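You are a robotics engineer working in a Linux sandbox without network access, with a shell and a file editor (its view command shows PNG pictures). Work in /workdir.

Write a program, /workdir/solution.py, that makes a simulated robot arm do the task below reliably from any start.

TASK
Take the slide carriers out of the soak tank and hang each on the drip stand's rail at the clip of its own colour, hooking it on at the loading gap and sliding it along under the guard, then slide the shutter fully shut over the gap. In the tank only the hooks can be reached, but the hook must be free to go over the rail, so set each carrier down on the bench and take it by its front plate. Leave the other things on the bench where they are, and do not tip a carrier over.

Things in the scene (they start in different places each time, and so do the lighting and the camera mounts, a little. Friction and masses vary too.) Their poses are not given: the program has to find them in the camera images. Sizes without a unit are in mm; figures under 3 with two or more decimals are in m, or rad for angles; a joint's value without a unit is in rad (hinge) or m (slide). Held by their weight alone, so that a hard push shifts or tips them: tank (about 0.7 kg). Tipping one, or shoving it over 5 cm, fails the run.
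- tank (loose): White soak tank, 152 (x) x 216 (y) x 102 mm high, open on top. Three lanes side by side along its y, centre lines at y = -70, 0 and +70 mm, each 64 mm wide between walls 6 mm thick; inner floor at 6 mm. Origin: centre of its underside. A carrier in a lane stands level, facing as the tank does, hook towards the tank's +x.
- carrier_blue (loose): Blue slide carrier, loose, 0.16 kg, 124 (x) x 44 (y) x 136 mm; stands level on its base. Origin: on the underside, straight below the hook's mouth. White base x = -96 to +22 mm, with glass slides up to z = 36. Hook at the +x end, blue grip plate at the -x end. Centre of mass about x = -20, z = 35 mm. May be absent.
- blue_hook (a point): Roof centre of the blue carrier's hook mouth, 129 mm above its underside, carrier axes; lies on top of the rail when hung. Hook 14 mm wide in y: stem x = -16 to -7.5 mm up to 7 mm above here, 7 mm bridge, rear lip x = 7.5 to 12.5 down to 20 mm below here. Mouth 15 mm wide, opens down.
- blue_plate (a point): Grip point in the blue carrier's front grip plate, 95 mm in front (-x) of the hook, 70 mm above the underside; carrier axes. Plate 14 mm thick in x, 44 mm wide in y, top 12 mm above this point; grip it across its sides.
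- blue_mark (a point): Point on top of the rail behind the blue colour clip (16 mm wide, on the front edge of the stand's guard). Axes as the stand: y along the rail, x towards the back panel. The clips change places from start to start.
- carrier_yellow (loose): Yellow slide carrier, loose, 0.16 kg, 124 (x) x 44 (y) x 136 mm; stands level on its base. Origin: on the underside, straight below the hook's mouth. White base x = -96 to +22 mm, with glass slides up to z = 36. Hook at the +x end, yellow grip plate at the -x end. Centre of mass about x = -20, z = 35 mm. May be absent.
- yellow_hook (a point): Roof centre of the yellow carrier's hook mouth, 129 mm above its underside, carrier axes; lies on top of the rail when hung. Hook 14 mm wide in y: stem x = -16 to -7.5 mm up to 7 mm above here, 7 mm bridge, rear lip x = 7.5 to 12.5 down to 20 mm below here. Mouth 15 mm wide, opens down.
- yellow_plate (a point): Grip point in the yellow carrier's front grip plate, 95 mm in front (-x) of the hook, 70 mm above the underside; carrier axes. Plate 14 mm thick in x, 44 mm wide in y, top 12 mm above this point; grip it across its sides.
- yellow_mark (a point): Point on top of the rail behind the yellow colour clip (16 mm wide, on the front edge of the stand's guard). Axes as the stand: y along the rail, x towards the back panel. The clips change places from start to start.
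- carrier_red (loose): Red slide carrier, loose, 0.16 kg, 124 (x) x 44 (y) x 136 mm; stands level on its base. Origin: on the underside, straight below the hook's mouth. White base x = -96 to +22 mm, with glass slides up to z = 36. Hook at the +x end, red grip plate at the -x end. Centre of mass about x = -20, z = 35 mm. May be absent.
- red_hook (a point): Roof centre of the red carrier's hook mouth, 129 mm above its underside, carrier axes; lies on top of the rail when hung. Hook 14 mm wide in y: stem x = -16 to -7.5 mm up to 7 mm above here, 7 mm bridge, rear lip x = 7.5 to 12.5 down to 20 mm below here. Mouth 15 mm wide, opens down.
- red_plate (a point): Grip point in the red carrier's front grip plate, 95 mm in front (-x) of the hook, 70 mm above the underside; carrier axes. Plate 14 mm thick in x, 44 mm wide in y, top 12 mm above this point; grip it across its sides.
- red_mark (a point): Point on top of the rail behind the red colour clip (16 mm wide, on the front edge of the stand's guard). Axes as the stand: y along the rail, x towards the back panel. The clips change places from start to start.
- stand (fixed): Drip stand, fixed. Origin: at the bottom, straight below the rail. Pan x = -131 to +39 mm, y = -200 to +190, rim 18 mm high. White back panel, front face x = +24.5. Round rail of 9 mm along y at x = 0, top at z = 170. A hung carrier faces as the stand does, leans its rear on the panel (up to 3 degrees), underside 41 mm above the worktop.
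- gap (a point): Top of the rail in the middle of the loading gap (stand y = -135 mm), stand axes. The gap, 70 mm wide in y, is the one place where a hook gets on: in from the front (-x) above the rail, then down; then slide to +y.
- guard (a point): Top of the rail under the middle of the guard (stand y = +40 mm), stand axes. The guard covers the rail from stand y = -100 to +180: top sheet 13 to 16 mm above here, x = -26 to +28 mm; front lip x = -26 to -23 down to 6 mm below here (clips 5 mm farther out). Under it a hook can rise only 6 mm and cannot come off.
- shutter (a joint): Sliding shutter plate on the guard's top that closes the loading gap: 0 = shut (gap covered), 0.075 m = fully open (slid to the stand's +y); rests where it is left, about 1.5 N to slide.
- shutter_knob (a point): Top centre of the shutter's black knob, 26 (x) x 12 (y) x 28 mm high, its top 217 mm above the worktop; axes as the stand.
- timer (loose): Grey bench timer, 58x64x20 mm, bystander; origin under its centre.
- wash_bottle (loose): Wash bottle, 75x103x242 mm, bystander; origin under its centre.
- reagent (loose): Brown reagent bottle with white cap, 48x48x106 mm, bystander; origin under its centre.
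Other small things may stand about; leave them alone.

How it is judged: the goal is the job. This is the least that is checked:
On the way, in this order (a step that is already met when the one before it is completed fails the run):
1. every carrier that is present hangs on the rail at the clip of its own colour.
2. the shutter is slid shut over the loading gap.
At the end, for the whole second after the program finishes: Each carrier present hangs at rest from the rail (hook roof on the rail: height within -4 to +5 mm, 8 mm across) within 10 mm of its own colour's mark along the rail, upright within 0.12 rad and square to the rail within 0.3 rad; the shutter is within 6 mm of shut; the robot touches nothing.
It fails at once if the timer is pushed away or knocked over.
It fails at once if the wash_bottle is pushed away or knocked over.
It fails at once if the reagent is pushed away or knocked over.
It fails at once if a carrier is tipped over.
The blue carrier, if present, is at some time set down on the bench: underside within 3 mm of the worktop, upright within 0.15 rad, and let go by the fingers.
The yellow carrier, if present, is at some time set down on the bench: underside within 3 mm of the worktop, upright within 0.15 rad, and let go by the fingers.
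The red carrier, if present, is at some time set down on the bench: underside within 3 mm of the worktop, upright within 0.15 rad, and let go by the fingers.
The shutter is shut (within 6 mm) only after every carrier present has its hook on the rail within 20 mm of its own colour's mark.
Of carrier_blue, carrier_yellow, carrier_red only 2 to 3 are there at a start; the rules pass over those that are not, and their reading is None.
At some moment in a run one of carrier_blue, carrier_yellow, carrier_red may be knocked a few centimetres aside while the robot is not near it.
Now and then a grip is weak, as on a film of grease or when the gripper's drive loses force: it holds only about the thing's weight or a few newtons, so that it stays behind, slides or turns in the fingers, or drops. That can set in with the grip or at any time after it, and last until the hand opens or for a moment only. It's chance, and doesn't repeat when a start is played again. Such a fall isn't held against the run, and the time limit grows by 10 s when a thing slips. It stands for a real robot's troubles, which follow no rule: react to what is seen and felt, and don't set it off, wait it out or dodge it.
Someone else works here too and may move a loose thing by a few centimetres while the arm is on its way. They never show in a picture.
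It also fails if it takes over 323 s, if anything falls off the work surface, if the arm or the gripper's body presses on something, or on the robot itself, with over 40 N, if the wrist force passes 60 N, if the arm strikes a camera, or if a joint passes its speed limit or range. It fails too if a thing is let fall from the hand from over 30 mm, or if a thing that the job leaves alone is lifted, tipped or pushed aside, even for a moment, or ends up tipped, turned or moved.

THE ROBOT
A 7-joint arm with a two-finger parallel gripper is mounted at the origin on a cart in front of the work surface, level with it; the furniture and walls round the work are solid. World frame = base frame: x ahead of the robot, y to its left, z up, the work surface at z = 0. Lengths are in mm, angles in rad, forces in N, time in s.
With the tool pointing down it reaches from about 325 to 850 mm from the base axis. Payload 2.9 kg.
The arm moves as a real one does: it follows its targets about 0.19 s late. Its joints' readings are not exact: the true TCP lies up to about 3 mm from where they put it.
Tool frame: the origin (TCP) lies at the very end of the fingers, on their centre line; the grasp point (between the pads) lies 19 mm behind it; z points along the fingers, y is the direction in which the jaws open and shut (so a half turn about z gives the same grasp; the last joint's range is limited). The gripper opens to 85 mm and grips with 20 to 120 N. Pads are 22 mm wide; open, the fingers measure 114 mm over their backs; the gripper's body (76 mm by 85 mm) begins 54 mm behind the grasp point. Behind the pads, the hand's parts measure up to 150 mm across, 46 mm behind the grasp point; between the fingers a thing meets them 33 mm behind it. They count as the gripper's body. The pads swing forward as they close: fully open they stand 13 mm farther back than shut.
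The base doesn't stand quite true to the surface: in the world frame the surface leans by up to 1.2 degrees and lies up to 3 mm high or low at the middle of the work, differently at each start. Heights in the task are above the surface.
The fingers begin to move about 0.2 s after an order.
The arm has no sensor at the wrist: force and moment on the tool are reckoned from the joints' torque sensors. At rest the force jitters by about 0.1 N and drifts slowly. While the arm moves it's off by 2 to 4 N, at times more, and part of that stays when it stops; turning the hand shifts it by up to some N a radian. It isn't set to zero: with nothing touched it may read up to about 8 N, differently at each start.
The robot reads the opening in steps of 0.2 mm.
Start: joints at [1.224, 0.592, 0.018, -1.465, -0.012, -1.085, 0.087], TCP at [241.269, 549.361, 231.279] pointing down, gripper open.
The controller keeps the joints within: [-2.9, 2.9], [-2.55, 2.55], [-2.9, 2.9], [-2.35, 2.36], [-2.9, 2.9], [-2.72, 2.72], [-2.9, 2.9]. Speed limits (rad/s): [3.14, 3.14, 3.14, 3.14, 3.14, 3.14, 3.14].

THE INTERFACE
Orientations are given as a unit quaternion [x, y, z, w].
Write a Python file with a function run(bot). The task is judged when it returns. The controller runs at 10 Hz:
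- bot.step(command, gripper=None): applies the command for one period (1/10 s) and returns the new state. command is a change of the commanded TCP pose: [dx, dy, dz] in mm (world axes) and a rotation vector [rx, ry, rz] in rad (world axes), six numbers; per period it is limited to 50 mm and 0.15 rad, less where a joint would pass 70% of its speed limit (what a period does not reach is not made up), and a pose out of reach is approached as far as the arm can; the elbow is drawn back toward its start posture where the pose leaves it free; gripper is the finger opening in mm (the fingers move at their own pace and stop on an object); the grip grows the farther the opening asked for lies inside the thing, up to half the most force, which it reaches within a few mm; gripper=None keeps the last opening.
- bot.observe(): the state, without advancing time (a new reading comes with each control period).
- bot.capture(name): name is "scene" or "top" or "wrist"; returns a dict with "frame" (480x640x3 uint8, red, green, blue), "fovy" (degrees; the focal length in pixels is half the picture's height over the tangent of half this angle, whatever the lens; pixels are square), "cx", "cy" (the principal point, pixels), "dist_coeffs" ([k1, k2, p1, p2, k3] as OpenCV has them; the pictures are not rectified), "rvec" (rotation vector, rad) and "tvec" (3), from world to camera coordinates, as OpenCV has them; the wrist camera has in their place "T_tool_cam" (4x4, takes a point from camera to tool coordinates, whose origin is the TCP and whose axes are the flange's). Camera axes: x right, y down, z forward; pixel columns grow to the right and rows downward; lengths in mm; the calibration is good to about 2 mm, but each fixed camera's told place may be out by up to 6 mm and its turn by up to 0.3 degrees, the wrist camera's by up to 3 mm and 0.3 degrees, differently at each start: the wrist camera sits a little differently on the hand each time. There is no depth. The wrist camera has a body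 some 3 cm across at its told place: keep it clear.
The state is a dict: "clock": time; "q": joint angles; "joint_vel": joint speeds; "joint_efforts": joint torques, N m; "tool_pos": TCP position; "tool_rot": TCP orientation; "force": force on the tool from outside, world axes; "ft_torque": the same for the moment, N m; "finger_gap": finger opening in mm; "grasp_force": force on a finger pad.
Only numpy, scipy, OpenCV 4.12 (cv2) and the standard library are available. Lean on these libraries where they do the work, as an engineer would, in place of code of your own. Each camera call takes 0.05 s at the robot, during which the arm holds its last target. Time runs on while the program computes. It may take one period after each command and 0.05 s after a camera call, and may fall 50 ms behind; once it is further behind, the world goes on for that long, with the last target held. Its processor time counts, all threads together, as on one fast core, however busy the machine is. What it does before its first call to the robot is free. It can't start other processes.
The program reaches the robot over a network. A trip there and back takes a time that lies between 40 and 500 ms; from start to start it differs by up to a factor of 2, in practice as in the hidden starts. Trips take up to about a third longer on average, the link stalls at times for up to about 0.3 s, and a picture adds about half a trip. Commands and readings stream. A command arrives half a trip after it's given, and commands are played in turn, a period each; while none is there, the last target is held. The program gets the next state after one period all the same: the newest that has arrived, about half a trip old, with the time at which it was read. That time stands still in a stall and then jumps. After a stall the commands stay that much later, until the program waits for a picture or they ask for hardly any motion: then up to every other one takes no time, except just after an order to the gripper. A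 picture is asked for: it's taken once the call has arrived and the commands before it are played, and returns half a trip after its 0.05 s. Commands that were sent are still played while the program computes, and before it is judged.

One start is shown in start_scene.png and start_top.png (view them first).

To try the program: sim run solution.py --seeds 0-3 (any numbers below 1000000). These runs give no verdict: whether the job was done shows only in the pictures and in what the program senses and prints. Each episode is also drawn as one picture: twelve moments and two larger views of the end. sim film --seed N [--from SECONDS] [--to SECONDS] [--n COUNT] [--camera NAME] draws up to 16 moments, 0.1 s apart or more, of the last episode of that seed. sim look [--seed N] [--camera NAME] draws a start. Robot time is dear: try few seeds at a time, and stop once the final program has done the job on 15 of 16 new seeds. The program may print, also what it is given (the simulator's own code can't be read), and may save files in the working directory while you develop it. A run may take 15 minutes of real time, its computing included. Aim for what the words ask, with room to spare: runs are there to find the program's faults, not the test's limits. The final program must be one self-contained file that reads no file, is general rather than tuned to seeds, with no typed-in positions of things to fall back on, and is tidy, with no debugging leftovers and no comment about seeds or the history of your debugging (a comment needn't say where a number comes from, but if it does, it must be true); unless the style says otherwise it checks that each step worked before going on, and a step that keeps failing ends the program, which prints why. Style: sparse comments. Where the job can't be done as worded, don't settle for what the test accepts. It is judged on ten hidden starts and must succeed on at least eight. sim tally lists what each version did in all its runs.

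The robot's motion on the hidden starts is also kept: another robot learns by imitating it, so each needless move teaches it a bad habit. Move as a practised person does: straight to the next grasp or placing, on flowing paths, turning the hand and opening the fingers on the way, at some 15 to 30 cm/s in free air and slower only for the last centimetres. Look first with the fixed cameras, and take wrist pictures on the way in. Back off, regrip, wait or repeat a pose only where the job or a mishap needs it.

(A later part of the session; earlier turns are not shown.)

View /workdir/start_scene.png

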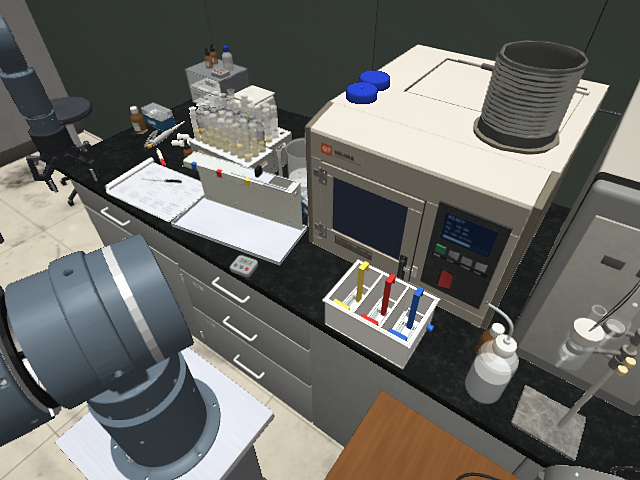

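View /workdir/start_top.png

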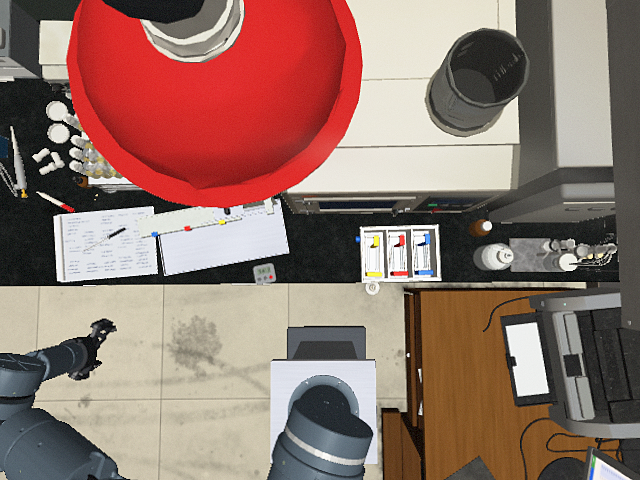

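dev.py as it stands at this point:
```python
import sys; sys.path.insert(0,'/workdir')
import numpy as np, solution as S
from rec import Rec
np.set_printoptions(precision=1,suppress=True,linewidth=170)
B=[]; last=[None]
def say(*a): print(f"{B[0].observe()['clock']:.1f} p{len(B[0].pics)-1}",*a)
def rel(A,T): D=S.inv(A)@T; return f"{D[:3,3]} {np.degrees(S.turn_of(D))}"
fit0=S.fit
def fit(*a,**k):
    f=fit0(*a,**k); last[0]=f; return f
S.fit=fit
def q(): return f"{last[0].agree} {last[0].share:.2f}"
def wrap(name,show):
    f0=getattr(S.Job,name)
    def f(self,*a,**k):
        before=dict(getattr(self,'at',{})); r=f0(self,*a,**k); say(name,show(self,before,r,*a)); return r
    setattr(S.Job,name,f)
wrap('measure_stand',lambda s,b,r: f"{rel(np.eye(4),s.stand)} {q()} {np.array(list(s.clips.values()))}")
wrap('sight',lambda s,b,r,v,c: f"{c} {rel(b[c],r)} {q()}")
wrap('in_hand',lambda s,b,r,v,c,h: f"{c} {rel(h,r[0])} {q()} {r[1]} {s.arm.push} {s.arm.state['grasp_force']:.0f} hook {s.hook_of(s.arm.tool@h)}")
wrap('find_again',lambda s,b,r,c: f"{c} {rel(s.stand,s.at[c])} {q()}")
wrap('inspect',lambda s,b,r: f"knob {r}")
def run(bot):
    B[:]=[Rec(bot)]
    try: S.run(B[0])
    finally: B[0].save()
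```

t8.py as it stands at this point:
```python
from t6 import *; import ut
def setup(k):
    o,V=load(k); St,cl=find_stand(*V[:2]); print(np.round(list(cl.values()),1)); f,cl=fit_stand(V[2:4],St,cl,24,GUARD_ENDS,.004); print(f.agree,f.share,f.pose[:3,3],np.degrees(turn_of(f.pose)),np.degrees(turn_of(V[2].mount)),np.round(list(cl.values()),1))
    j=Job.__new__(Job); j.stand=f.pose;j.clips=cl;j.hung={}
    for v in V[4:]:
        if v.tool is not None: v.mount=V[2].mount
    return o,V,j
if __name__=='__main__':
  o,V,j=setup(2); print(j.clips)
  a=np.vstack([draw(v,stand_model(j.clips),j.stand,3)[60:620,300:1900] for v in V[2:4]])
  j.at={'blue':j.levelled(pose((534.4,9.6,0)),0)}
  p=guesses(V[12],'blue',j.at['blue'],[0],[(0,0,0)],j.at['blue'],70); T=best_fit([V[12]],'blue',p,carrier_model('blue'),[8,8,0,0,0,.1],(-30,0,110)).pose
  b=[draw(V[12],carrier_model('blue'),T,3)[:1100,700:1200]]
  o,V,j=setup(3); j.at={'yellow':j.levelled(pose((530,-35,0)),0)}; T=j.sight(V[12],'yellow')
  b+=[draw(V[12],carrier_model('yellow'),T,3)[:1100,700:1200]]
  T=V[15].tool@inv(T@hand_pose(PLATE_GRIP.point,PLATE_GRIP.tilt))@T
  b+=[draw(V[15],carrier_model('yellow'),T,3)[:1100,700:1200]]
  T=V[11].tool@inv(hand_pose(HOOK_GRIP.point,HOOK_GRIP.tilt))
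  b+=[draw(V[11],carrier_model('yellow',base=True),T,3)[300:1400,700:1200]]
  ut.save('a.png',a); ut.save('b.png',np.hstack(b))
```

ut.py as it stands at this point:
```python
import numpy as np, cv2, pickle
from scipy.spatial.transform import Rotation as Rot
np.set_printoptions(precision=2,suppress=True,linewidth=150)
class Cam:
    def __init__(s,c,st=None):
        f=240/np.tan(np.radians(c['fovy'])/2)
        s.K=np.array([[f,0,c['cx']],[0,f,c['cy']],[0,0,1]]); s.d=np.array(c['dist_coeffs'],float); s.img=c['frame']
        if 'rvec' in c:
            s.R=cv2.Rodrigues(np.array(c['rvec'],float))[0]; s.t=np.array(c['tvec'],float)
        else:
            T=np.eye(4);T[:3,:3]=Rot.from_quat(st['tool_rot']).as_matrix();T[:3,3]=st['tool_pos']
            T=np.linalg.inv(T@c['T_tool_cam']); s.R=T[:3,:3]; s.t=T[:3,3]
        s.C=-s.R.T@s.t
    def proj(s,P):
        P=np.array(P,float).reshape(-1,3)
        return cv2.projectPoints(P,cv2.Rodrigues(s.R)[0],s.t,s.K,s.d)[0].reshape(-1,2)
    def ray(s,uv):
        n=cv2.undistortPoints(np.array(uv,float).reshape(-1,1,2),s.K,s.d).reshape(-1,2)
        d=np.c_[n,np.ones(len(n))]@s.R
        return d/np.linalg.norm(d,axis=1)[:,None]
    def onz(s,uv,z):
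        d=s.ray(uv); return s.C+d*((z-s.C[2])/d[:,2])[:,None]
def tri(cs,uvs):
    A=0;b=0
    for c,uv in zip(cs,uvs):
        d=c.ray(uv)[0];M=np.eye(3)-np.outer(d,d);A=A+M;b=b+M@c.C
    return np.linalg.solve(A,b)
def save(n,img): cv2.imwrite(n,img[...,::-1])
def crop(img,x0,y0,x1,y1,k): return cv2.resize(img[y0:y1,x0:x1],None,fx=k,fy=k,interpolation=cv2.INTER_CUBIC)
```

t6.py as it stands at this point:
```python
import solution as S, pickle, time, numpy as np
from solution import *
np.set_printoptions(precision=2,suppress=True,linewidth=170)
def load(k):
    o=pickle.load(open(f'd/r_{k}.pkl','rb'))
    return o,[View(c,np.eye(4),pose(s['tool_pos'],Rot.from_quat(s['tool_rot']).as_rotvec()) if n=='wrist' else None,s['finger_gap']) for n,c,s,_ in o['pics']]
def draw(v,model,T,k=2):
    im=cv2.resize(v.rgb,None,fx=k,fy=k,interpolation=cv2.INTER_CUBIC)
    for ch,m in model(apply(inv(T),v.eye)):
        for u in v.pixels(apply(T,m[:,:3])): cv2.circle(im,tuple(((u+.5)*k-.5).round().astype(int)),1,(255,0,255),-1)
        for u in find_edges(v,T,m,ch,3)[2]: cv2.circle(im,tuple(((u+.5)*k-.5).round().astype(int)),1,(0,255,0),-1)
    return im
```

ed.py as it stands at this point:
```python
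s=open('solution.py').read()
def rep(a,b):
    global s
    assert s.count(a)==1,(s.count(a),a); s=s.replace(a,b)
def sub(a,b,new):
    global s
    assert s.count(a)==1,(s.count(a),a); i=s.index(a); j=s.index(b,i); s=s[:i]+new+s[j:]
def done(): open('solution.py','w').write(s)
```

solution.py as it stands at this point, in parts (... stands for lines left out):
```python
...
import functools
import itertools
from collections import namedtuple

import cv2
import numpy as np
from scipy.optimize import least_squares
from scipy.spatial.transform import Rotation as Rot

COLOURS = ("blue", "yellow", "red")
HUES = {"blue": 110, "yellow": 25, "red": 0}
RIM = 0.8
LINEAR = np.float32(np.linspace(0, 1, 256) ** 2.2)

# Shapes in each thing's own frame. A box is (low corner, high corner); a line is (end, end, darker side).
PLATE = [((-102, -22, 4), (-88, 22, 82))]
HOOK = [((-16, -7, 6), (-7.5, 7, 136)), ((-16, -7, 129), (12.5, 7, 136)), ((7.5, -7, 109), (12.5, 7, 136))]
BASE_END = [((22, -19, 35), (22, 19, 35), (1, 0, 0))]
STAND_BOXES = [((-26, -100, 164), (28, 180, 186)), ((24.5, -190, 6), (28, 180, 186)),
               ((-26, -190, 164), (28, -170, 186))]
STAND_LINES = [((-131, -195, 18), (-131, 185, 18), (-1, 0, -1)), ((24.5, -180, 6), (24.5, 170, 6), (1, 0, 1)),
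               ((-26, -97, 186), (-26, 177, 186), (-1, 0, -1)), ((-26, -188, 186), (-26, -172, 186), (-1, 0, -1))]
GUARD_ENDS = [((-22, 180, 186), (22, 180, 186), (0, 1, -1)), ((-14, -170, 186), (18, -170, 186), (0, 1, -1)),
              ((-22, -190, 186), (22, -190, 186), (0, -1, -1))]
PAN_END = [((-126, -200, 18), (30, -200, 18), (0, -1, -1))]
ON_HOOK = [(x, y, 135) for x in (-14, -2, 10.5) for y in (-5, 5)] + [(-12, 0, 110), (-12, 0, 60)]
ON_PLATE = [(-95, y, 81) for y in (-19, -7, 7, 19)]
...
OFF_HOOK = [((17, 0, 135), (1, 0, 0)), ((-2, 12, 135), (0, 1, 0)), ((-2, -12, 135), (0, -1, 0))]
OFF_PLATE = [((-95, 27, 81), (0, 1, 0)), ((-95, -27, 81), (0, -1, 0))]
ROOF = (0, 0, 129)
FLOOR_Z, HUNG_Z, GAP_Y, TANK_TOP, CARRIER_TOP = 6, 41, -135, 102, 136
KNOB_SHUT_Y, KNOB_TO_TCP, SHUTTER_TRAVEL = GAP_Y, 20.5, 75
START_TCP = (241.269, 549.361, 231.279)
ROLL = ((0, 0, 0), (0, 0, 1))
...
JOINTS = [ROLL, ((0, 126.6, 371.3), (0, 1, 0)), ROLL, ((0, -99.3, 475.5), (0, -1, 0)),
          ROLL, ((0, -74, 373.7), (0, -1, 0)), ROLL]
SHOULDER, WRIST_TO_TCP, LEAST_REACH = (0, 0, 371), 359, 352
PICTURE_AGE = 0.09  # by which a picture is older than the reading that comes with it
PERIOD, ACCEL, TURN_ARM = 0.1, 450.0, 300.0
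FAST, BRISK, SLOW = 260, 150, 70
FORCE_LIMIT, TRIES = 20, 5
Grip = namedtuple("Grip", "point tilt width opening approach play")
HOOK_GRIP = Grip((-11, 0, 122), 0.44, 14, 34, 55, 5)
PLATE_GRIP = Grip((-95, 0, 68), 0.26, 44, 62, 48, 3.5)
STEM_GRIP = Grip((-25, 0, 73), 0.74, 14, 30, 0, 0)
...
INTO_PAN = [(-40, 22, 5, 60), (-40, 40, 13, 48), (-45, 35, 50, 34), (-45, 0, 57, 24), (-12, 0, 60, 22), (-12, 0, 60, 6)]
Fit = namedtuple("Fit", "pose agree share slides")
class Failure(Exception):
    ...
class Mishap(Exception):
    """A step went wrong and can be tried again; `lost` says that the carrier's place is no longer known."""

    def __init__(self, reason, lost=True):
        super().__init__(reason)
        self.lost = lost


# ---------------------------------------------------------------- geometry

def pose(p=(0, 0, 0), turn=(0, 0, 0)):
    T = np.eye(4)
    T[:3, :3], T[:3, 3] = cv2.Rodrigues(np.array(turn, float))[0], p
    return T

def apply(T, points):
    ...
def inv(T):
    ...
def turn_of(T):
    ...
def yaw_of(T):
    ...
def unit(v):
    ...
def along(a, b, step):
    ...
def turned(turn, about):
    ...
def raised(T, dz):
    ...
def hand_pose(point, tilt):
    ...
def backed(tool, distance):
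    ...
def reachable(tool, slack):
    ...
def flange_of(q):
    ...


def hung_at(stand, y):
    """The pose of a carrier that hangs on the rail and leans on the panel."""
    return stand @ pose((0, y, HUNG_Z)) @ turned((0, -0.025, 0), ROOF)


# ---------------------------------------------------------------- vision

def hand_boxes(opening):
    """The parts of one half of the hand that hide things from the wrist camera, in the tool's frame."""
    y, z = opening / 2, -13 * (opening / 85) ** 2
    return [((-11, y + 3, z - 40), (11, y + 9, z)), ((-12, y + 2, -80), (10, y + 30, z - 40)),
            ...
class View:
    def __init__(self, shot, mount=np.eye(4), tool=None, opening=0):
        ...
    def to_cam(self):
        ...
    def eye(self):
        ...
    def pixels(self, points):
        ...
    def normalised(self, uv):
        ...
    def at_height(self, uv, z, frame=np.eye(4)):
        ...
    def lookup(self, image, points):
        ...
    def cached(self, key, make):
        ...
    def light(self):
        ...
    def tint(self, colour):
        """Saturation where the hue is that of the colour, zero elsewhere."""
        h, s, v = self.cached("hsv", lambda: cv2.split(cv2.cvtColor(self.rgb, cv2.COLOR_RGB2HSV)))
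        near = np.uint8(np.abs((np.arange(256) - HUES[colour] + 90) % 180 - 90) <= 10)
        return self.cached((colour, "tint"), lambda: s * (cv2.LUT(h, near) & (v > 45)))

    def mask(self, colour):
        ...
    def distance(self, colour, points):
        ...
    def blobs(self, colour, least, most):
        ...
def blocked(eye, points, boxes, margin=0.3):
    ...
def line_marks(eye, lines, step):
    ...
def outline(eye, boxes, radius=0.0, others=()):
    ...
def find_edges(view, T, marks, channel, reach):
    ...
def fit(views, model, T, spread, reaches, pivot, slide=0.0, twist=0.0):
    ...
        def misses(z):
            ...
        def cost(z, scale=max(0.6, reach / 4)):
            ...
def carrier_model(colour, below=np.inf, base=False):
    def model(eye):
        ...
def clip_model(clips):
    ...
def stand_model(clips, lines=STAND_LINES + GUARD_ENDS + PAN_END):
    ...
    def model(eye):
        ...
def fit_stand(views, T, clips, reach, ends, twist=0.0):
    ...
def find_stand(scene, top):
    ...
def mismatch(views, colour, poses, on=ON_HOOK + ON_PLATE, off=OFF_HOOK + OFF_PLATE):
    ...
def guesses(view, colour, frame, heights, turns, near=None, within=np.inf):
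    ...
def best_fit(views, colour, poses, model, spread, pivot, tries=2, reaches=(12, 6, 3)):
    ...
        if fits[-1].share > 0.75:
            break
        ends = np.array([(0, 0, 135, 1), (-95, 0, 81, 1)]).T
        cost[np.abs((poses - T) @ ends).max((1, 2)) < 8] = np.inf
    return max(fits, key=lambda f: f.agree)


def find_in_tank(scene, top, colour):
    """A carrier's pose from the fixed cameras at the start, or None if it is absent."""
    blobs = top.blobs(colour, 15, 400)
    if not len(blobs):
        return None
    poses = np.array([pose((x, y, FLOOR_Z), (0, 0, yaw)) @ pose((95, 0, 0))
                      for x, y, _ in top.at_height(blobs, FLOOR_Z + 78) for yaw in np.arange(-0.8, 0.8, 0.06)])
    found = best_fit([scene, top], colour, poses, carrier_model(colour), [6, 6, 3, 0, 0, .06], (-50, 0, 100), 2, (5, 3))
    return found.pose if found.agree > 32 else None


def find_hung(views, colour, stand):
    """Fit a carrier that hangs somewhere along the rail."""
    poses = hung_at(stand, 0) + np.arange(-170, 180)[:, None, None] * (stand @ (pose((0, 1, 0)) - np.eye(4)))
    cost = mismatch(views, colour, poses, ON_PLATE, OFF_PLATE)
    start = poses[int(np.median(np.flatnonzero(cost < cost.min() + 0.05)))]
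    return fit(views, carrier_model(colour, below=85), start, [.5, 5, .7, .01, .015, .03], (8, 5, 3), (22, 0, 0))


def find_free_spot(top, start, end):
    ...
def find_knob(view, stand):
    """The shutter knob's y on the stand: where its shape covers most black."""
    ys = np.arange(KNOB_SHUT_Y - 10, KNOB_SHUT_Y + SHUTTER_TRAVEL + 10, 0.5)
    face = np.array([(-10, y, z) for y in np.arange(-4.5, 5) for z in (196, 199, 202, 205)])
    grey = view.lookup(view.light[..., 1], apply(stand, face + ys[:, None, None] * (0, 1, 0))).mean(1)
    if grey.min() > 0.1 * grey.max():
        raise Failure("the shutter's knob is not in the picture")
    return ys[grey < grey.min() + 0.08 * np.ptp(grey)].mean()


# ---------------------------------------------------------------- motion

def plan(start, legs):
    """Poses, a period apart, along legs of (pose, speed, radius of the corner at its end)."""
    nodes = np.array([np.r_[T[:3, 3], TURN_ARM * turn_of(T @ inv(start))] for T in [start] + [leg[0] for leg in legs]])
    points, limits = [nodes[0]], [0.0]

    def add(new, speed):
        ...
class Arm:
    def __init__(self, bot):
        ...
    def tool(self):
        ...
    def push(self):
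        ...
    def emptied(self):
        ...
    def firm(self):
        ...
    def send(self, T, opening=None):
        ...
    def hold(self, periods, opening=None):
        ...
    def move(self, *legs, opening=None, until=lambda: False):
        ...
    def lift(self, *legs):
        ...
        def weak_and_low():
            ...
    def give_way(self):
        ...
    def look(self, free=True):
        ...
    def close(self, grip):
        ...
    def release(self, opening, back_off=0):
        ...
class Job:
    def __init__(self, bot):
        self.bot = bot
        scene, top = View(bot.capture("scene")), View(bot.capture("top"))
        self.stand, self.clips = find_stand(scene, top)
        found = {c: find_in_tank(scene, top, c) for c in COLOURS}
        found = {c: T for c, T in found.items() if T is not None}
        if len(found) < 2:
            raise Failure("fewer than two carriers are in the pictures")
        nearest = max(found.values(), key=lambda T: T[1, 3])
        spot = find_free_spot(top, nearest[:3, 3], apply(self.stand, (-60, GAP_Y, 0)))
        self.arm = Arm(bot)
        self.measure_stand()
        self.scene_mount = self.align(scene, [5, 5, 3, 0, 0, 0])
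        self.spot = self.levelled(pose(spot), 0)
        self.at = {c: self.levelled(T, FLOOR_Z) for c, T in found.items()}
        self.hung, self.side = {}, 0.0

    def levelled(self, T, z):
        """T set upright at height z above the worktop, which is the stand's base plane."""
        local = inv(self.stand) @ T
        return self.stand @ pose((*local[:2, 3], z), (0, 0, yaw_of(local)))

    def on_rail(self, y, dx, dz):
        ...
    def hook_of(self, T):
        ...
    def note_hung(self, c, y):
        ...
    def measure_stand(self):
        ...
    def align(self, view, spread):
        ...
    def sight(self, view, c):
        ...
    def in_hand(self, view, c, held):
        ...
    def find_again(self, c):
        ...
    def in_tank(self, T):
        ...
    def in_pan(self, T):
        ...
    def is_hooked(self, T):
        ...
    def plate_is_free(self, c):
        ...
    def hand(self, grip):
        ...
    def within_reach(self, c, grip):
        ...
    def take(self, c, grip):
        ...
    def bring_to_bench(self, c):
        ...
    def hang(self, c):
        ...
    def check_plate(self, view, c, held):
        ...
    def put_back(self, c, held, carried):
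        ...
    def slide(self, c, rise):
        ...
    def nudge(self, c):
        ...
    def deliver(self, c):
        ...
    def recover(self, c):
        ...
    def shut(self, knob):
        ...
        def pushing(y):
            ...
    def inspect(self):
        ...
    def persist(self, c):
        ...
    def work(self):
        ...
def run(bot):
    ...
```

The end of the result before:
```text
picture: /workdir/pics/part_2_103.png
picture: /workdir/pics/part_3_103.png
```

```bash
cd /workdir && sim run dev.py --seeds 103 | grep -v -E "picture"
```

View /workdir/pics/part_2_103.png

```text
seed 103: stopped at 50.74 s: the force at the wrist passed 60 N (50.74 s, 0.57 s of it while the program computed)
  peaks (forces smoothed over 0.04 s; joint_speed as a share of its limit): {'wrist_N': 61.43, 'joint_speed': 0.49}; upsets: ['carrier_yellow knocked at 23.4 s']
  printed:
    6.0 p3 measure_stand [564.3 292.5  -2.3] [ 0.1 -0.4  7.1] 827 0.96 [-55.2  45.9 141.5]
    8.7 p4 sight red [-5.8 -2.4  0. ] [ 0.  -0.   5.5] 91 0.97
    13.6 p5 in_hand red [ 1.  -1.1 -0.4] [ 0.3  0.2 -0.2] 92 0.94 False [0. 0. 0.] 60 hook [ -64.5 -291.7   -5. ]
    16.6 p6 sight red [ 0.7 -2.2  0. ] [ 0.  -0.   0.2] 133 0.85
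    19.2 p7 in_hand red [0.9 0.  1. ] [0.2 0.2 0.8] 166 0.97 False [0. 0. 0.] 62 hook [ -64.7 -294.1  -23. ]
    21.2 p8 in_hand red [0.9 0.2 0.7] [0.2 0.3 0. ] 161 0.94 False [0. 0. 0.] 61 hook [ -38.  -136.5   27.5]
    23.1 p9 in_hand red [0.9 0.2 1. ] [ 0.2  0.2 -0. ] 165 0.96 False [-0.1  0.6  0.7] 61 hook [  -0.1 -135.     2.2]
    30.5 p10 sight blue [-7.1 -2.1  0. ] [ 0.  -0.   5.7] 90 0.95
    35.6 p11 in_hand blue [ 1.9  0.4 -1.3] [ 0.3  0.1 -0.7] 102 0.98 False [0. 0. 0.] 60 hook [ -64.6 -291.7   -4.9]
    38.6 p12 sight blue [ 1.3 -1.2 -0. ] [ 0.  -0.   0.2] 129 0.83
    41.1 p13 in_hand blue [0.5 0.4 0.9] [0.2 0.2 0.1] 162 0.96 False [0. 0. 0.] 61 hook [ -64.  -293.2  -23.2]
    43.1 p14 in_hand blue [0.5 0.2 0.8] [0.1 0.4 0. ] 163 0.96 False [0. 0. 0.] 61 hook [ -38.1 -136.3   27.4]
    45.1 p15 in_hand blue [0.5 0.2 0.8] [ 0.2  0.3 -0. ] 164 0.97 False [0.3 1.3 1.2] 61 hook [  -0.2 -134.9    2.2]
    49.1 p16 sight red [-0.1  4.  -0.4] [ 0.1 -0.2 -0.8] 74 0.90
    49.1 p16 sight blue [-0.  -2.6 -0.1] [-0.  -0.  -0.1] 65 0.97
    49.1 p16 inspect knob -88.25
    saved 20
1 run
```

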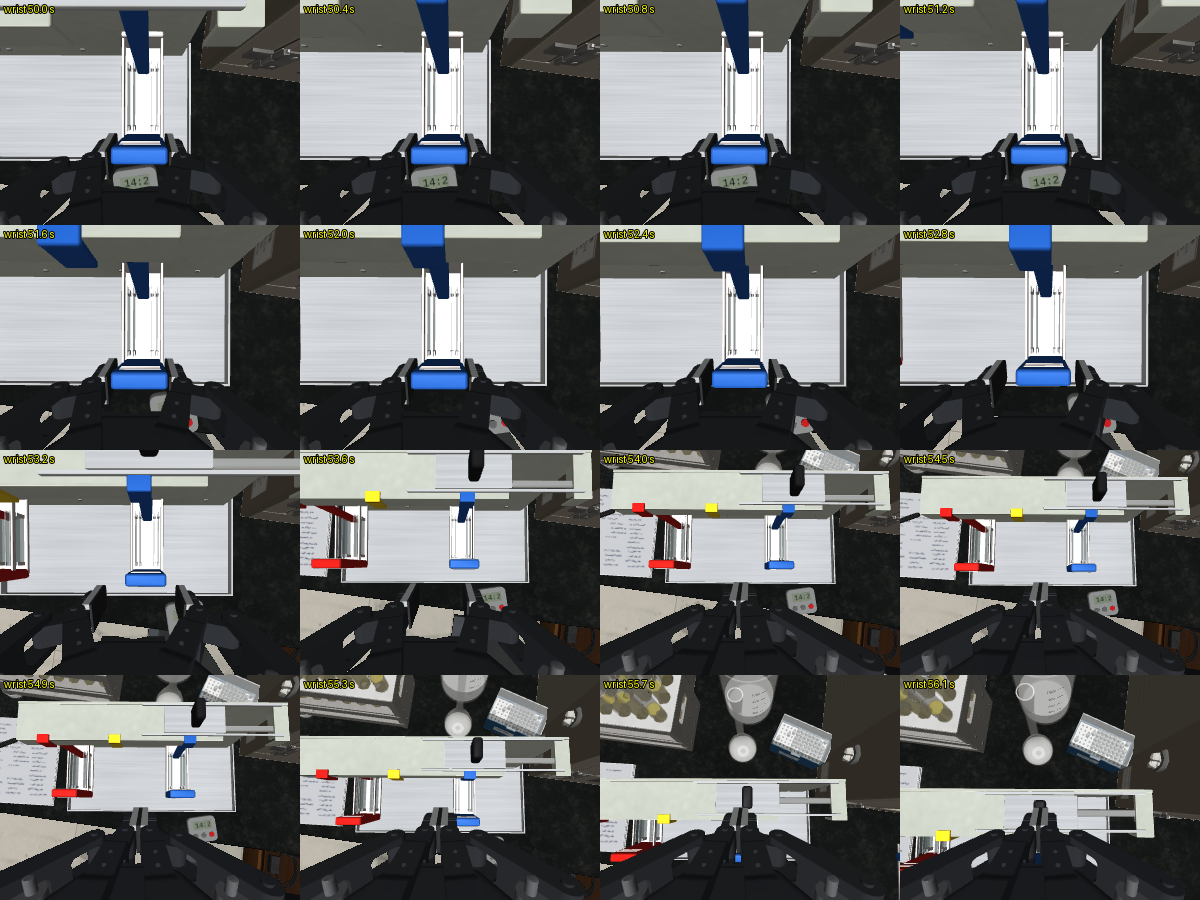

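```bash
cd /workdir && cat > t25.py <<'E'
from t8 import *; import ut
o,V,j=setup(20); scene,top=V[:2]
for c in COLOURS:
    blobs=top.blobs(c,15,400); print(c,len(blobs))
    poses=np.array([pose((x,y,FLOOR_Z),(0,0,yaw))@pose((95,0,0)) for x,y,_ in top.at_height(blobs,FLOOR_Z+78) for yaw in np.arange(-.8,.8,.06)])
    cost=mismatch([scene,top],c,poses)
    for i in np.argsort(cost)[:3]:
        T=poses[i]; f=fit([scene,top],carrier_model(c),T,[6,6,3,0,0,.06],(5,3),(-50,0,100))
        print('  ',cost[i].round(2),T[:3,3],np.degrees(yaw_of(T)).round(),f.agree,f.share,f.pose[:3,3],np.degrees(yaw_of(f.pose)).round())
_,_,st,ce=cv2.connectedComponentsWithStats(top.mask('yellow')); print([(tuple(c.round()),s[4]) for s,c in zip(st[1:],ce[1:]) if 350<c[0]<480 and 200<c[1]<300])
def crop(v,box,k,m=None):
    im=v.rgb.copy()
    if m: im[v.mask(m)>0]=(255,0,255)
    return cv2.resize(im[box[1]:box[3],box[0]:box[2]],None,fx=k,fy=k,interpolation=cv2.INTER_NEAREST)
a=np.hstack([crop(top,(350,200,470,300),4),crop(top,(350,200,470,300),4,'yellow'),crop(scene,(320,255,440,355),4),crop(scene,(320,255,440,355),4,'yellow')])
v=V[16]; b=crop(v,(160,0,640,140),4)
ut.save('a.png',np.vstack([a,b]))
ys=np.arange(-145,-50,3.); face=np.array([(-10,y,z) for y in np.arange(-4.5,5) for z in (196,199,202,205)])
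print(np.c_[ys,100*v.lookup(v.light[...,1],apply(j.stand,face+ys[:,None,None]*(0,1,0))).mean(1)].T)
E
python3 t25.py
```

View /workdir/a.png

```text
[-54.5  48.1 144.7]
816 0.9466357308584686 [564.06 293.23  -1.63] [ 0.12 -0.49  6.89] [0.04 0.15 0.17] [-56.1  44.6 139.8]
blue 5
   1.65 [ 497.11 -224.49    6.  ] -1.0 61 0.580952380952381 [ 497.95 -231.12   -1.53] -2.0
   1.67 [ 496.82 -230.18    6.  ] -5.0 58 0.5523809523809524 [ 498.2  -231.49   -2.29] -3.0
   1.95 [ 497.05 -218.79    6.  ] 2.0 49 0.46226415094339623 [ 498.   -224.67   -1.45] 2.0
yellow 23
   0.96 [ -10.74 -624.07    6.  ] 40.0 20 0.5128205128205128 [  -6.08 -623.27    5.62] 41.0
   1.17 [ 151.04 -433.85    6.  ] -15.0 21 0.3181818181818182 [ 157.34 -435.95    6.18] -15.0
   1.18 [ 149.41 -439.31    6.  ] -18.0 12 0.21428571428571427 [ 153.72 -441.91    5.93] -20.0
red 6
   1.25 [ 491.66 -156.78    6.  ] -1.0 57 0.5327102803738317 [ 492.49 -160.04   -2.97] -1.0
   1.48 [ 491.6  -151.08    6.  ] 2.0 51 0.4766355140186916 [ 493.02 -152.72   -1.83] 3.0
   1.62 [ 491.37 -162.47    6.  ] -5.0 59 0.5514018691588785 [ 492.07 -160.91   -2.75] -1.0
[((np.float64(465.0), np.float64(228.0)), np.int32(2)), ((np.float64(468.0), np.float64(227.0)), np.int32(1)), ((np.float64(460.0), np.float64(230.0)), np.int32(8)), ((np.float64(458.0), np.float64(233.0)), np.int32(6)), ((np.float64(459.0), np.float64(239.0)), np.int32(29)), ((np.float64(453.0), np.float64(236.0)), np.int32(1)), ((np.float64(463.0), np.float64(236.0)), np.int32(1)), ((np.float64(416.0), np.float64(247.0)), np.int32(77)), ((np.float64(463.0), np.float64(242.0)), np.int32(5)), ((np.float64(468.0), np.float64(240.0)), np.int32(1)), ((np.float64(466.0), np.float64(242.0)), np.int32(2)), ((np.float64(461.0), np.float64(244.0)), np.int32(1)), ((np.float64(415.0), np.float64(279.0)), np.int32(81)), ((np.float64(444.0), np.float64(296.0)), np.int32(1))]
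[[-145.   -142.   -139.   -136.   -133.   -130.   -127.   -124.   -121.   -118.   -115.   -112.   -109.   -106.   -103.   -100.    -97.    -94.
   -91.    -88.    -85.    -82.    -79.    -76.    -73.    -70.    -67.    -64.    -61.    -58.    -55.    -52.  ]
 [  17.03   18.09   19.88   21.65   22.32   22.5    22.73   22.93   23.3    23.58   23.99   23.9    23.54   23.15   23.94   31.19   43.74   56.32
    64.43   65.82   65.45   65.64   65.81   65.95   66.1    61.12   43.58   25.83    9.16   13.45   30.28   48.  ]]
```

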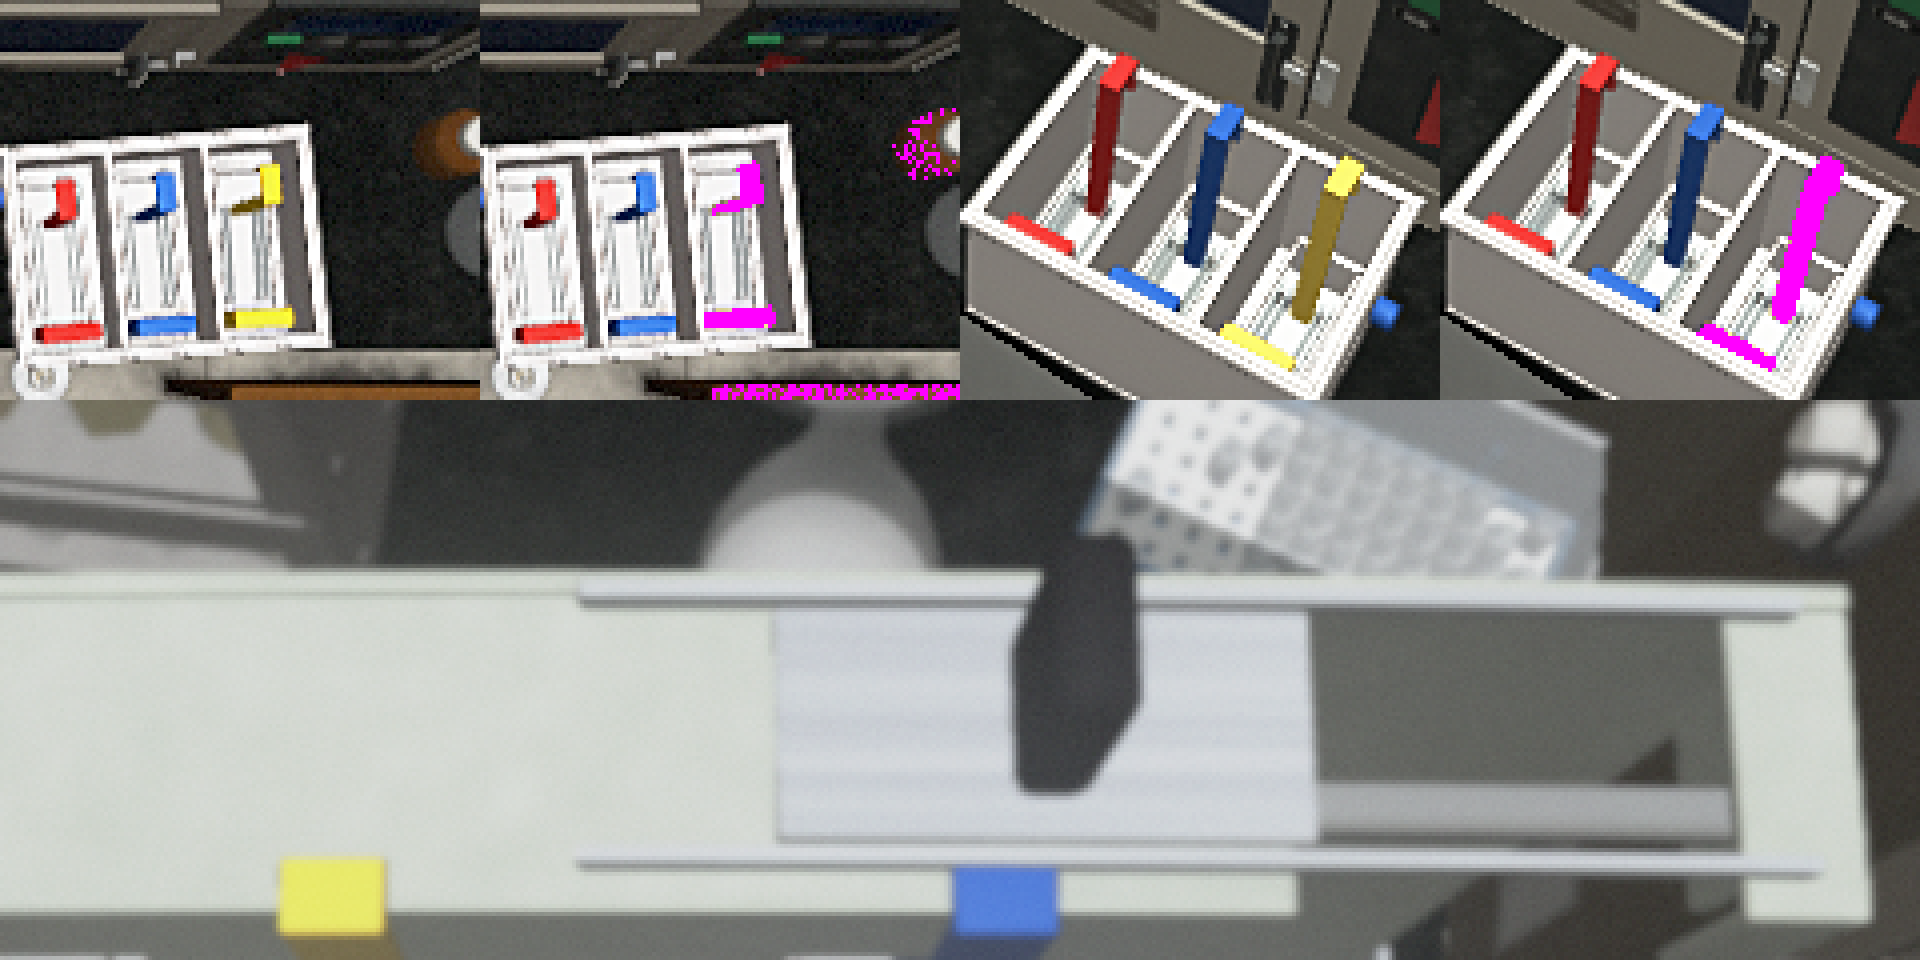

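```bash
cd /workdir && cat > t26.py <<'E'
from t6 import *; import glob
for fn in sorted(glob.glob('d/s_*.pkl'))+[f'd/r_{k}.pkl' for k in (0,1,3,4,5,6,7,8,13,14,15,20)]:
    o=pickle.load(open(fn,'rb')); out=[]
    for n,c,s,_ in o['pics'][:4]:
        hsv=cv2.cvtColor(c['frame'],cv2.COLOR_RGB2HSV)
        def st(box,lo=8):
            p=hsv[box[1]:box[3],box[0]:box[2]].reshape(-1,3); p=p[(p[:,1]>105)&(p[:,2]>45)&(p[:,0]>lo)&(p[:,0]<45)]
            return np.percentile(p[:,0],[5,50,95]).astype(int) if len(p)>20 else None
        if n=='scene': out+=['S',st((335,255,430,335)),st((360,420,450,470))]
        elif n=='top': out+=['T',st((350,235,440,285)),st((415,320,450,380))]
        else: out+=['W',st((0,70,640,130))]
    print(fn[2:10],*out)
E
python3 t26.py
```

```text
s_0612b5 S [24 25 25] [14 14 14] T [23 30 30] [13 14 15]
s_130086 S [21 22 30] [14 15 15] T [20 25 27] [13 14 16]
s_13a379 S [22 22 26] [14 15 15] T [20 24 29] [14 15 16]
s_1ffecd S [21 21 22] [14 15 15] T [20 30 31] [14 15 16]
s_4e3e39 S [22 24 30] [14 14 14] T [21 29 30] [13 14 16]
s_57e6e5 S [20 22 30] [13 14 14] T [20 28 30] [14 15 16]
s_5c86cb S [22 23 30] [14 14 15] T [22 28 29] [13 15 16]
s_606875 S [22 23 29] [13 14 14] T [22 28 30] [14 15 16]
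s_7df971 S [21 23 30] [14 14 14] T [21 28 30] [14 15 16]
s_7eba2c S [23 24 30] [14 14 15] T [22 27 30] [13 14 16]
s_869ae2 S [22 23 28] [13 14 14] T [12 23 30] [14 15 16]
s_894212 S [22 22 29] [13 14 14] T [20 28 30] [14 15 15]
s_96deee S [23 26 29] [14 14 15] T [22 24 26] [13 14 15]
s_9777b4 S [23 24 30] [14 14 15] T [22 30 30] [14 15 16]
s_b847f2 S [21 22 30] [14 14 14] T [18 28 30] [14 15 16]
s_ef5746 S None [13 13 14] T None [13 14 15]
r_0.pkl S [23 24 24] [13 14 14] T [23 25 27] [13 14 15] W [23 24 25] W None
r_1.pkl S None [13 14 14] T [11 14 16] [13 14 15] W [21 23 24] W [21 23 26]
r_3.pkl S [22 23 28] [13 14 14] T [13 24 28] [14 14 15] W [22 23 24] W [22 24 27]
r_4.pkl S [22 23 28] [14 14 15] T [20 28 30] [13 14 15] W [21 23 23] W [22 23 25]
r_5.pkl S [21 22 30] [14 15 15] T [20 30 30] [14 15 16] W [21 25 29] W [22 24 29]
r_6.pkl S [21 22 30] [14 15 15] T [19 29 31] [14 15 16] W [22 26 30] W [22 24 30]
r_7.pkl S [21 22 30] [14 14 14] T [20 28 30] [13 14 16] W [21 23 27] W [22 24 29]
r_8.pkl S [22 22 23] [14 14 15] T [13 23 30] [14 15 16] W [22 26 30] W None
r_13.pkl S None [13 14 14] T None [13 14 15] W [22 24 25] W [23 24 28]
r_14.pkl S [23 24 30] [13 14 14] T [21 30 30] [14 15 16] W [23 26 28] W [23 25 29]
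r_15.pkl S [22 23 29] [13 14 14] T [13 28 30] [13 14 15] W [23 24 24] W [23 24 27]
r_20.pkl S [22 23 30] [14 14 15] T [20 29 30] [14 15 16] W [22 30 30] W [23 30 30]
```

```bash
cd /workdir && cat > e10.py <<'E'
from ed import *
rep('HUES = {"blue": 110, "yellow": 25, "red": 0}','HUES = {"blue": (100, 120), "yellow": (18, 36), "red": (170, 190)}')
rep('''        near = np.uint8(np.abs((np.arange(256) - HUES[colour] + 90) % 180 - 90) <= 10)
''','''        low, high = HUES[colour]
        near = np.uint8((np.arange(256) - low) % 180 <= high - low)
''')
sub("def find_in_tank(","def find_hung",'''def find_in_tank(scene, top, colour, bench):
    """A carrier's pose from the fixed cameras at the start, or None if it is absent."""
    blobs, poses = top.blobs(colour, 15, 400), []
    for x, y, _ in top.at_height(blobs, FLOOR_Z + 78, bench) if len(blobs) else ():
        fan = np.array([bench @ pose((x, y, FLOOR_Z), (0, 0, yaw)) @ pose((95, 0, 0))
                        for yaw in np.arange(-0.8, 0.8, 0.06) - yaw_of(bench)])
        poses.append(fan[mismatch([scene, top], colour, fan).argmin()])
    model, spread = carrier_model(colour), [6, 6, 3, 0, 0, .06]
    found = best_fit([scene, top], colour, np.array(poses), model, spread, (-50, 0, 100), 4, (5, 3))
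    return found.pose if found.agree > 32 else None


''')
sub('''    """The shutter knob's y on the stand''',"# ------------------------------------------------"+"---------------- motion",'''    """The shutter knob's y on the stand: where its shape is darkest against the shutter on both sides of it."""
    ys = np.arange(KNOB_SHUT_Y - 10, KNOB_SHUT_Y + SHUTTER_TRAVEL + 10, 0.5)
    face = np.array([(-10, y, z) for y in np.arange(-4.5, 5) for z in (196, 199, 202, 205)])
    beside = np.array([(x, y, 189) for x in (-8, -2, 4) for y in (22, 25, 28)])
    dark, left, right = (view.lookup(view.light[..., 1], apply(stand, points + ys[:, None, None] * (0, 1, 0))).mean(1)
                         for points in (face, beside, beside * (1, -1, 1)))
    contrast = np.minimum(left, right) - dark
    best = contrast.argmax()
    if contrast[best] < dark[best]:
        raise Failure("the shutter's knob is not in the picture")
    return ys[(np.abs(ys - ys[best]) < 8) & (dark < dark[best] + 0.08 * contrast[best])].mean()


''')
sub("        found = {c: find_in_tank(scene, top, c) for c in COLOURS}","    def levelled(",'''        self.arm = Arm(bot)
        self.measure_stand()
        for view in (scene, top):
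            view.mount = self.align(view, [5, 5, 5, 0, 0, 0])
        found = {c: find_in_tank(scene, top, c, self.stand) for c in COLOURS}
        self.at = {c: self.levelled(T, FLOOR_Z) for c, T in found.items() if T is not None}
        if len(self.at) < 2:
            raise Failure("fewer than two carriers are in the pictures")
        nearest = max(self.at.values(), key=lambda T: T[1, 3])
        spot = find_free_spot(top, nearest[:3, 3], apply(self.stand, (-60, GAP_Y, 0)))
        self.spot, self.scene_mount, self.hung, self.side = self.levelled(pose(spot), 0), scene.mount, {}, 0.0

''')
done()
E
python3 e10.py; awk 'length>120{print FILENAME":"FNR": "length}' solution.py
cat > t27.py <<'E'
from t8 import *; import io,contextlib
fits=[]; f0=S.best_fit
def bf(*a,**k):
    f=f0(*a,**k); fits.append(f); return f
S.best_fit=bf
for k in (0,1,3,4,5,6,7,8,13,14,15,16,17,18,20):
    try:
        with contextlib.redirect_stdout(io.StringIO()): o,V,j=setup(k)
    except Exception as e: print(k,'skip',e); continue
    t=time.process_time(); fits.clear()
    for v in V[:2]: v.mount=j.align(v,[5,5,5,0,0,0])
    F={c:find_in_tank(V[0],V[1],c,j.stand) for c in COLOURS}
    near=max((T for T in F.values() if T is not None),key=lambda T:T[1,3]); spot=find_free_spot(V[1],near[:3,3],apply(j.stand,(-60,GAP_Y,0)))
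    dt=time.process_time()-t
    want=(j.stand@hand_pose((-130,10,265),.35))[:3,3]; kn=[]
    for v in V:
        if v.tool is not None and np.linalg.norm(v.tool[:3,3]-want)<8:
            v.mount=j.align(v,[2,3,2,.004,.004,.004]); kn.append(float(find_knob(v,j.stand)))
    print(k,[(f.agree,None if T is None else (T[:2,3].round().tolist(),round((inv(j.stand)@T)[2,3]),round(np.degrees(yaw_of(T))))) for f,T in zip(fits,F.values())],spot.round(),round(dt,2),kn)
import glob
for fn in sorted(glob.glob('d/s_*.pkl')):
    o=pickle.load(open(fn,'rb')); scene,top=[View(p[1]) for p in o['pics'][:2]]; fits.clear()
    St,cl=find_stand(scene,top); [find_in_tank(scene,top,c,St) for c in COLOURS]; print(fn[4:10],[f.agree for f in fits],end='; ')
E
python3 t27.py
```

```text
0 [(88, ([497.0, -202.0], 6, -1)), (88, ([497.0, -341.0], 7, -1)), (93, ([493.0, -272.0], 6, -1))] [532. -44.   0.] 0.11 []
1 [(89, ([506.0, -295.0], 5, 4)), (24, None), (91, ([503.0, -229.0], 5, 3))] [534.  -0.   0.] 0.35 []
3 [(91, ([497.0, -270.0], 5, -6)), (88, ([503.0, -201.0], 6, -5)), (12, None)] [530. -57.   0.] 0.35 []
4 [(86, ([502.0, -305.0], 9, 0)), (89, ([499.0, -163.0], 8, 3)), (92, ([504.0, -234.0], 8, 3))] [535.  -3.   0.] 0.31 []
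5 [(76, ([504.0, -330.0], 10, -5)), (87, ([514.0, -187.0], 8, -5)), (89, ([511.0, -260.0], 9, -5))] [534. -19.   0.] 0.35 []
6 [(87, ([506.0, -237.0], 10, -3)), (83, ([503.0, -311.0], 10, -3)), (88, ([512.0, -167.0], 10, -1))] [534. -18.   0.] 0.31 [-61.75]
7 [(89, ([507.0, -176.0], 6, -1)), (90, ([500.0, -315.0], 6, -1)), (91, ([500.0, -248.0], 5, -3))] [535.   0.   0.] 0.31 [-61.5, -133.25, -133.5, -133.25]
8 [(87, ([503.0, -280.0], 4, 0)), (82, ([504.0, -345.0], 2, -1)), (10, None)] [534. -51.   0.] 0.34 [-70.0, -133.0]
13 [(91, ([507.0, -258.0], 6, -1)), (29, None), (89, ([506.0, -184.0], 7, -3))] [533. -42.   0.] 0.34 []
14 [(88, ([495.0, -304.0], 8, -4)), (86, ([501.0, -165.0], 8, -3)), (12, None)] [535. -15.   0.] 0.34 [-70.25, -133.0]
15 [(92, ([507.0, -271.0], 5, -2)), (88, ([512.0, -203.0], 6, -3)), (13, None)] [531. -48.   0.] 0.35 [-69.25, -133.5]
16 [(5, None), (92, ([511.0, -252.0], 5, -3)), (89, ([504.0, -319.0], 5, -3))] [534. -31.   0.] 0.31 [-68.0, -133.0]
17 [(5, None), (88, ([503.0, -340.0], 8, 0)), (90, ([500.0, -206.0], 8, 2))] [533. -56.   0.] 0.34 [-66.5, -133.5]
18 [(86, ([503.0, -182.0], 5, -6)), (29, None), (89, ([503.0, -252.0], 5, -4))] [533. -33.   0.] 0.35 [-69.25, -130.25, -130.25, -130.25, -130.25, -130.0]
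20 [(90, ([496.0, -232.0], 5, 5)), (89, ([502.0, -305.0], 5, 3)), (90, ([491.0, -162.0], 5, 5))] [535. -21.   0.] 0.3 [-61.0]
0612b5 [90, 93, 91]; 130086 [80, 89, 13]; 13a379 [89, 83, 9]; 1ffecd [6, 67, 76]; 4e3e39 [9, 75, 83]; 57e6e5 [8, 87, 85]; 5c86cb [83, 90, 84]; 606875 [8, 76, 76]; 7df971 [77, 76, 75]; 7eba2c [86, 92, 13]; 869ae2 [83, 79, 9]; 894212 [55, 60, 16]; 96deee [8, 86, 93]; 9777b4 [76, 87, 82]; b847f2 [83, 84, 84]; ef5746 [83, 29, 92];
```

```bash
cd /workdir && sed -i 's/found.agree > 32 else None/found.agree > 50 else None/' solution.py && cat > t28.py <<'E'
exec(open('t27.py').read().split("for k in")[0])
for k in (1,13,18):
    with contextlib.redirect_stdout(io.StringIO()): o,V,j=setup(k)
    for v in V[:2]: v.mount=j.align(v,[5,5,5,0,0,0])
    fits.clear(); print(find_in_tank(V[0],V[1],'yellow',j.stand),fits[0].pose[:3,3],fits[0].share,V[1].pixels(apply(fits[0].pose,[(-95,0,80)])))
E
python3 t28.py; md5sum solution.py; sim run solution.py --seeds 103-106
```

```text
None [834.84 679.72  -0.42] 0.24489795918367346 [[ 91.41 149.12]]
None [780.62 649.11  -1.94] 0.29896907216494845 [[116.46 171.49]]
None [836.41 673.98   4.19] 0.30526315789473685 [[ 98.33 142.84]]
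1342168e9b1127c5b9d7f43aa70c1d07  solution.py
seed 103: ran (85.0 s, 0.46 s of it while the program computed)
  peaks (forces smoothed over 0.04 s; joint_speed as a share of its limit): {'wrist_N': 20.58, 'joint_speed': 0.53}; upsets: ['carrier_yellow knocked at 23.4 s']
  printed:
    Trouble with the blue carrier: it did not stay firm and square in the fingers.
    The shutter is shut; mm from the clips: red +3.5, yellow +1.5, blue -1.8
seed 104: ran (83.72 s, 0.47 s of it while the program computed)
  peaks (forces smoothed over 0.04 s; joint_speed as a share of its limit): {'wrist_N': 20.72, 'joint_speed': 0.37}; upsets: ['carrier_blue knocked at 29.1 s']
  printed:
    Trouble with the yellow carrier: it did not stay firm and square in the fingers.
    The shutter is shut; mm from the clips: yellow +1.6, red -1.5, blue -2.7
seed 105: ran (55.68 s, 0.61 s of it while the program computed)
  peaks (forces smoothed over 0.04 s; joint_speed as a share of its limit): {'wrist_N': 17.56, 'joint_speed': 0.38}; upsets: ['carrier_blue knocked at 29.2 s']
  printed:
    The shutter is shut; mm from the clips: yellow +2.3, blue -2.1
seed 106: ran (55.38 s, 0.59 s of it while the program computed)
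  peaks (forces smoothed over 0.04 s; joint_speed as a share of its limit): {'wrist_N': 19.64, 'joint_speed': 0.47}; upsets: ['carrier_blue knocked at 47.9 s']
  printed:
    The shutter is shut; mm from the clips: yellow +2.1, blue -0.1
seed 103 drawn, picture: /workdir/pics/film_49_103.png
seed 104 drawn, picture: /workdir/pics/film_49_104.png
seed 105 drawn, picture: /workdir/pics/film_49_105.png
seed 106 drawn, picture: /workdir/pics/film_49_106.png
4 run
```

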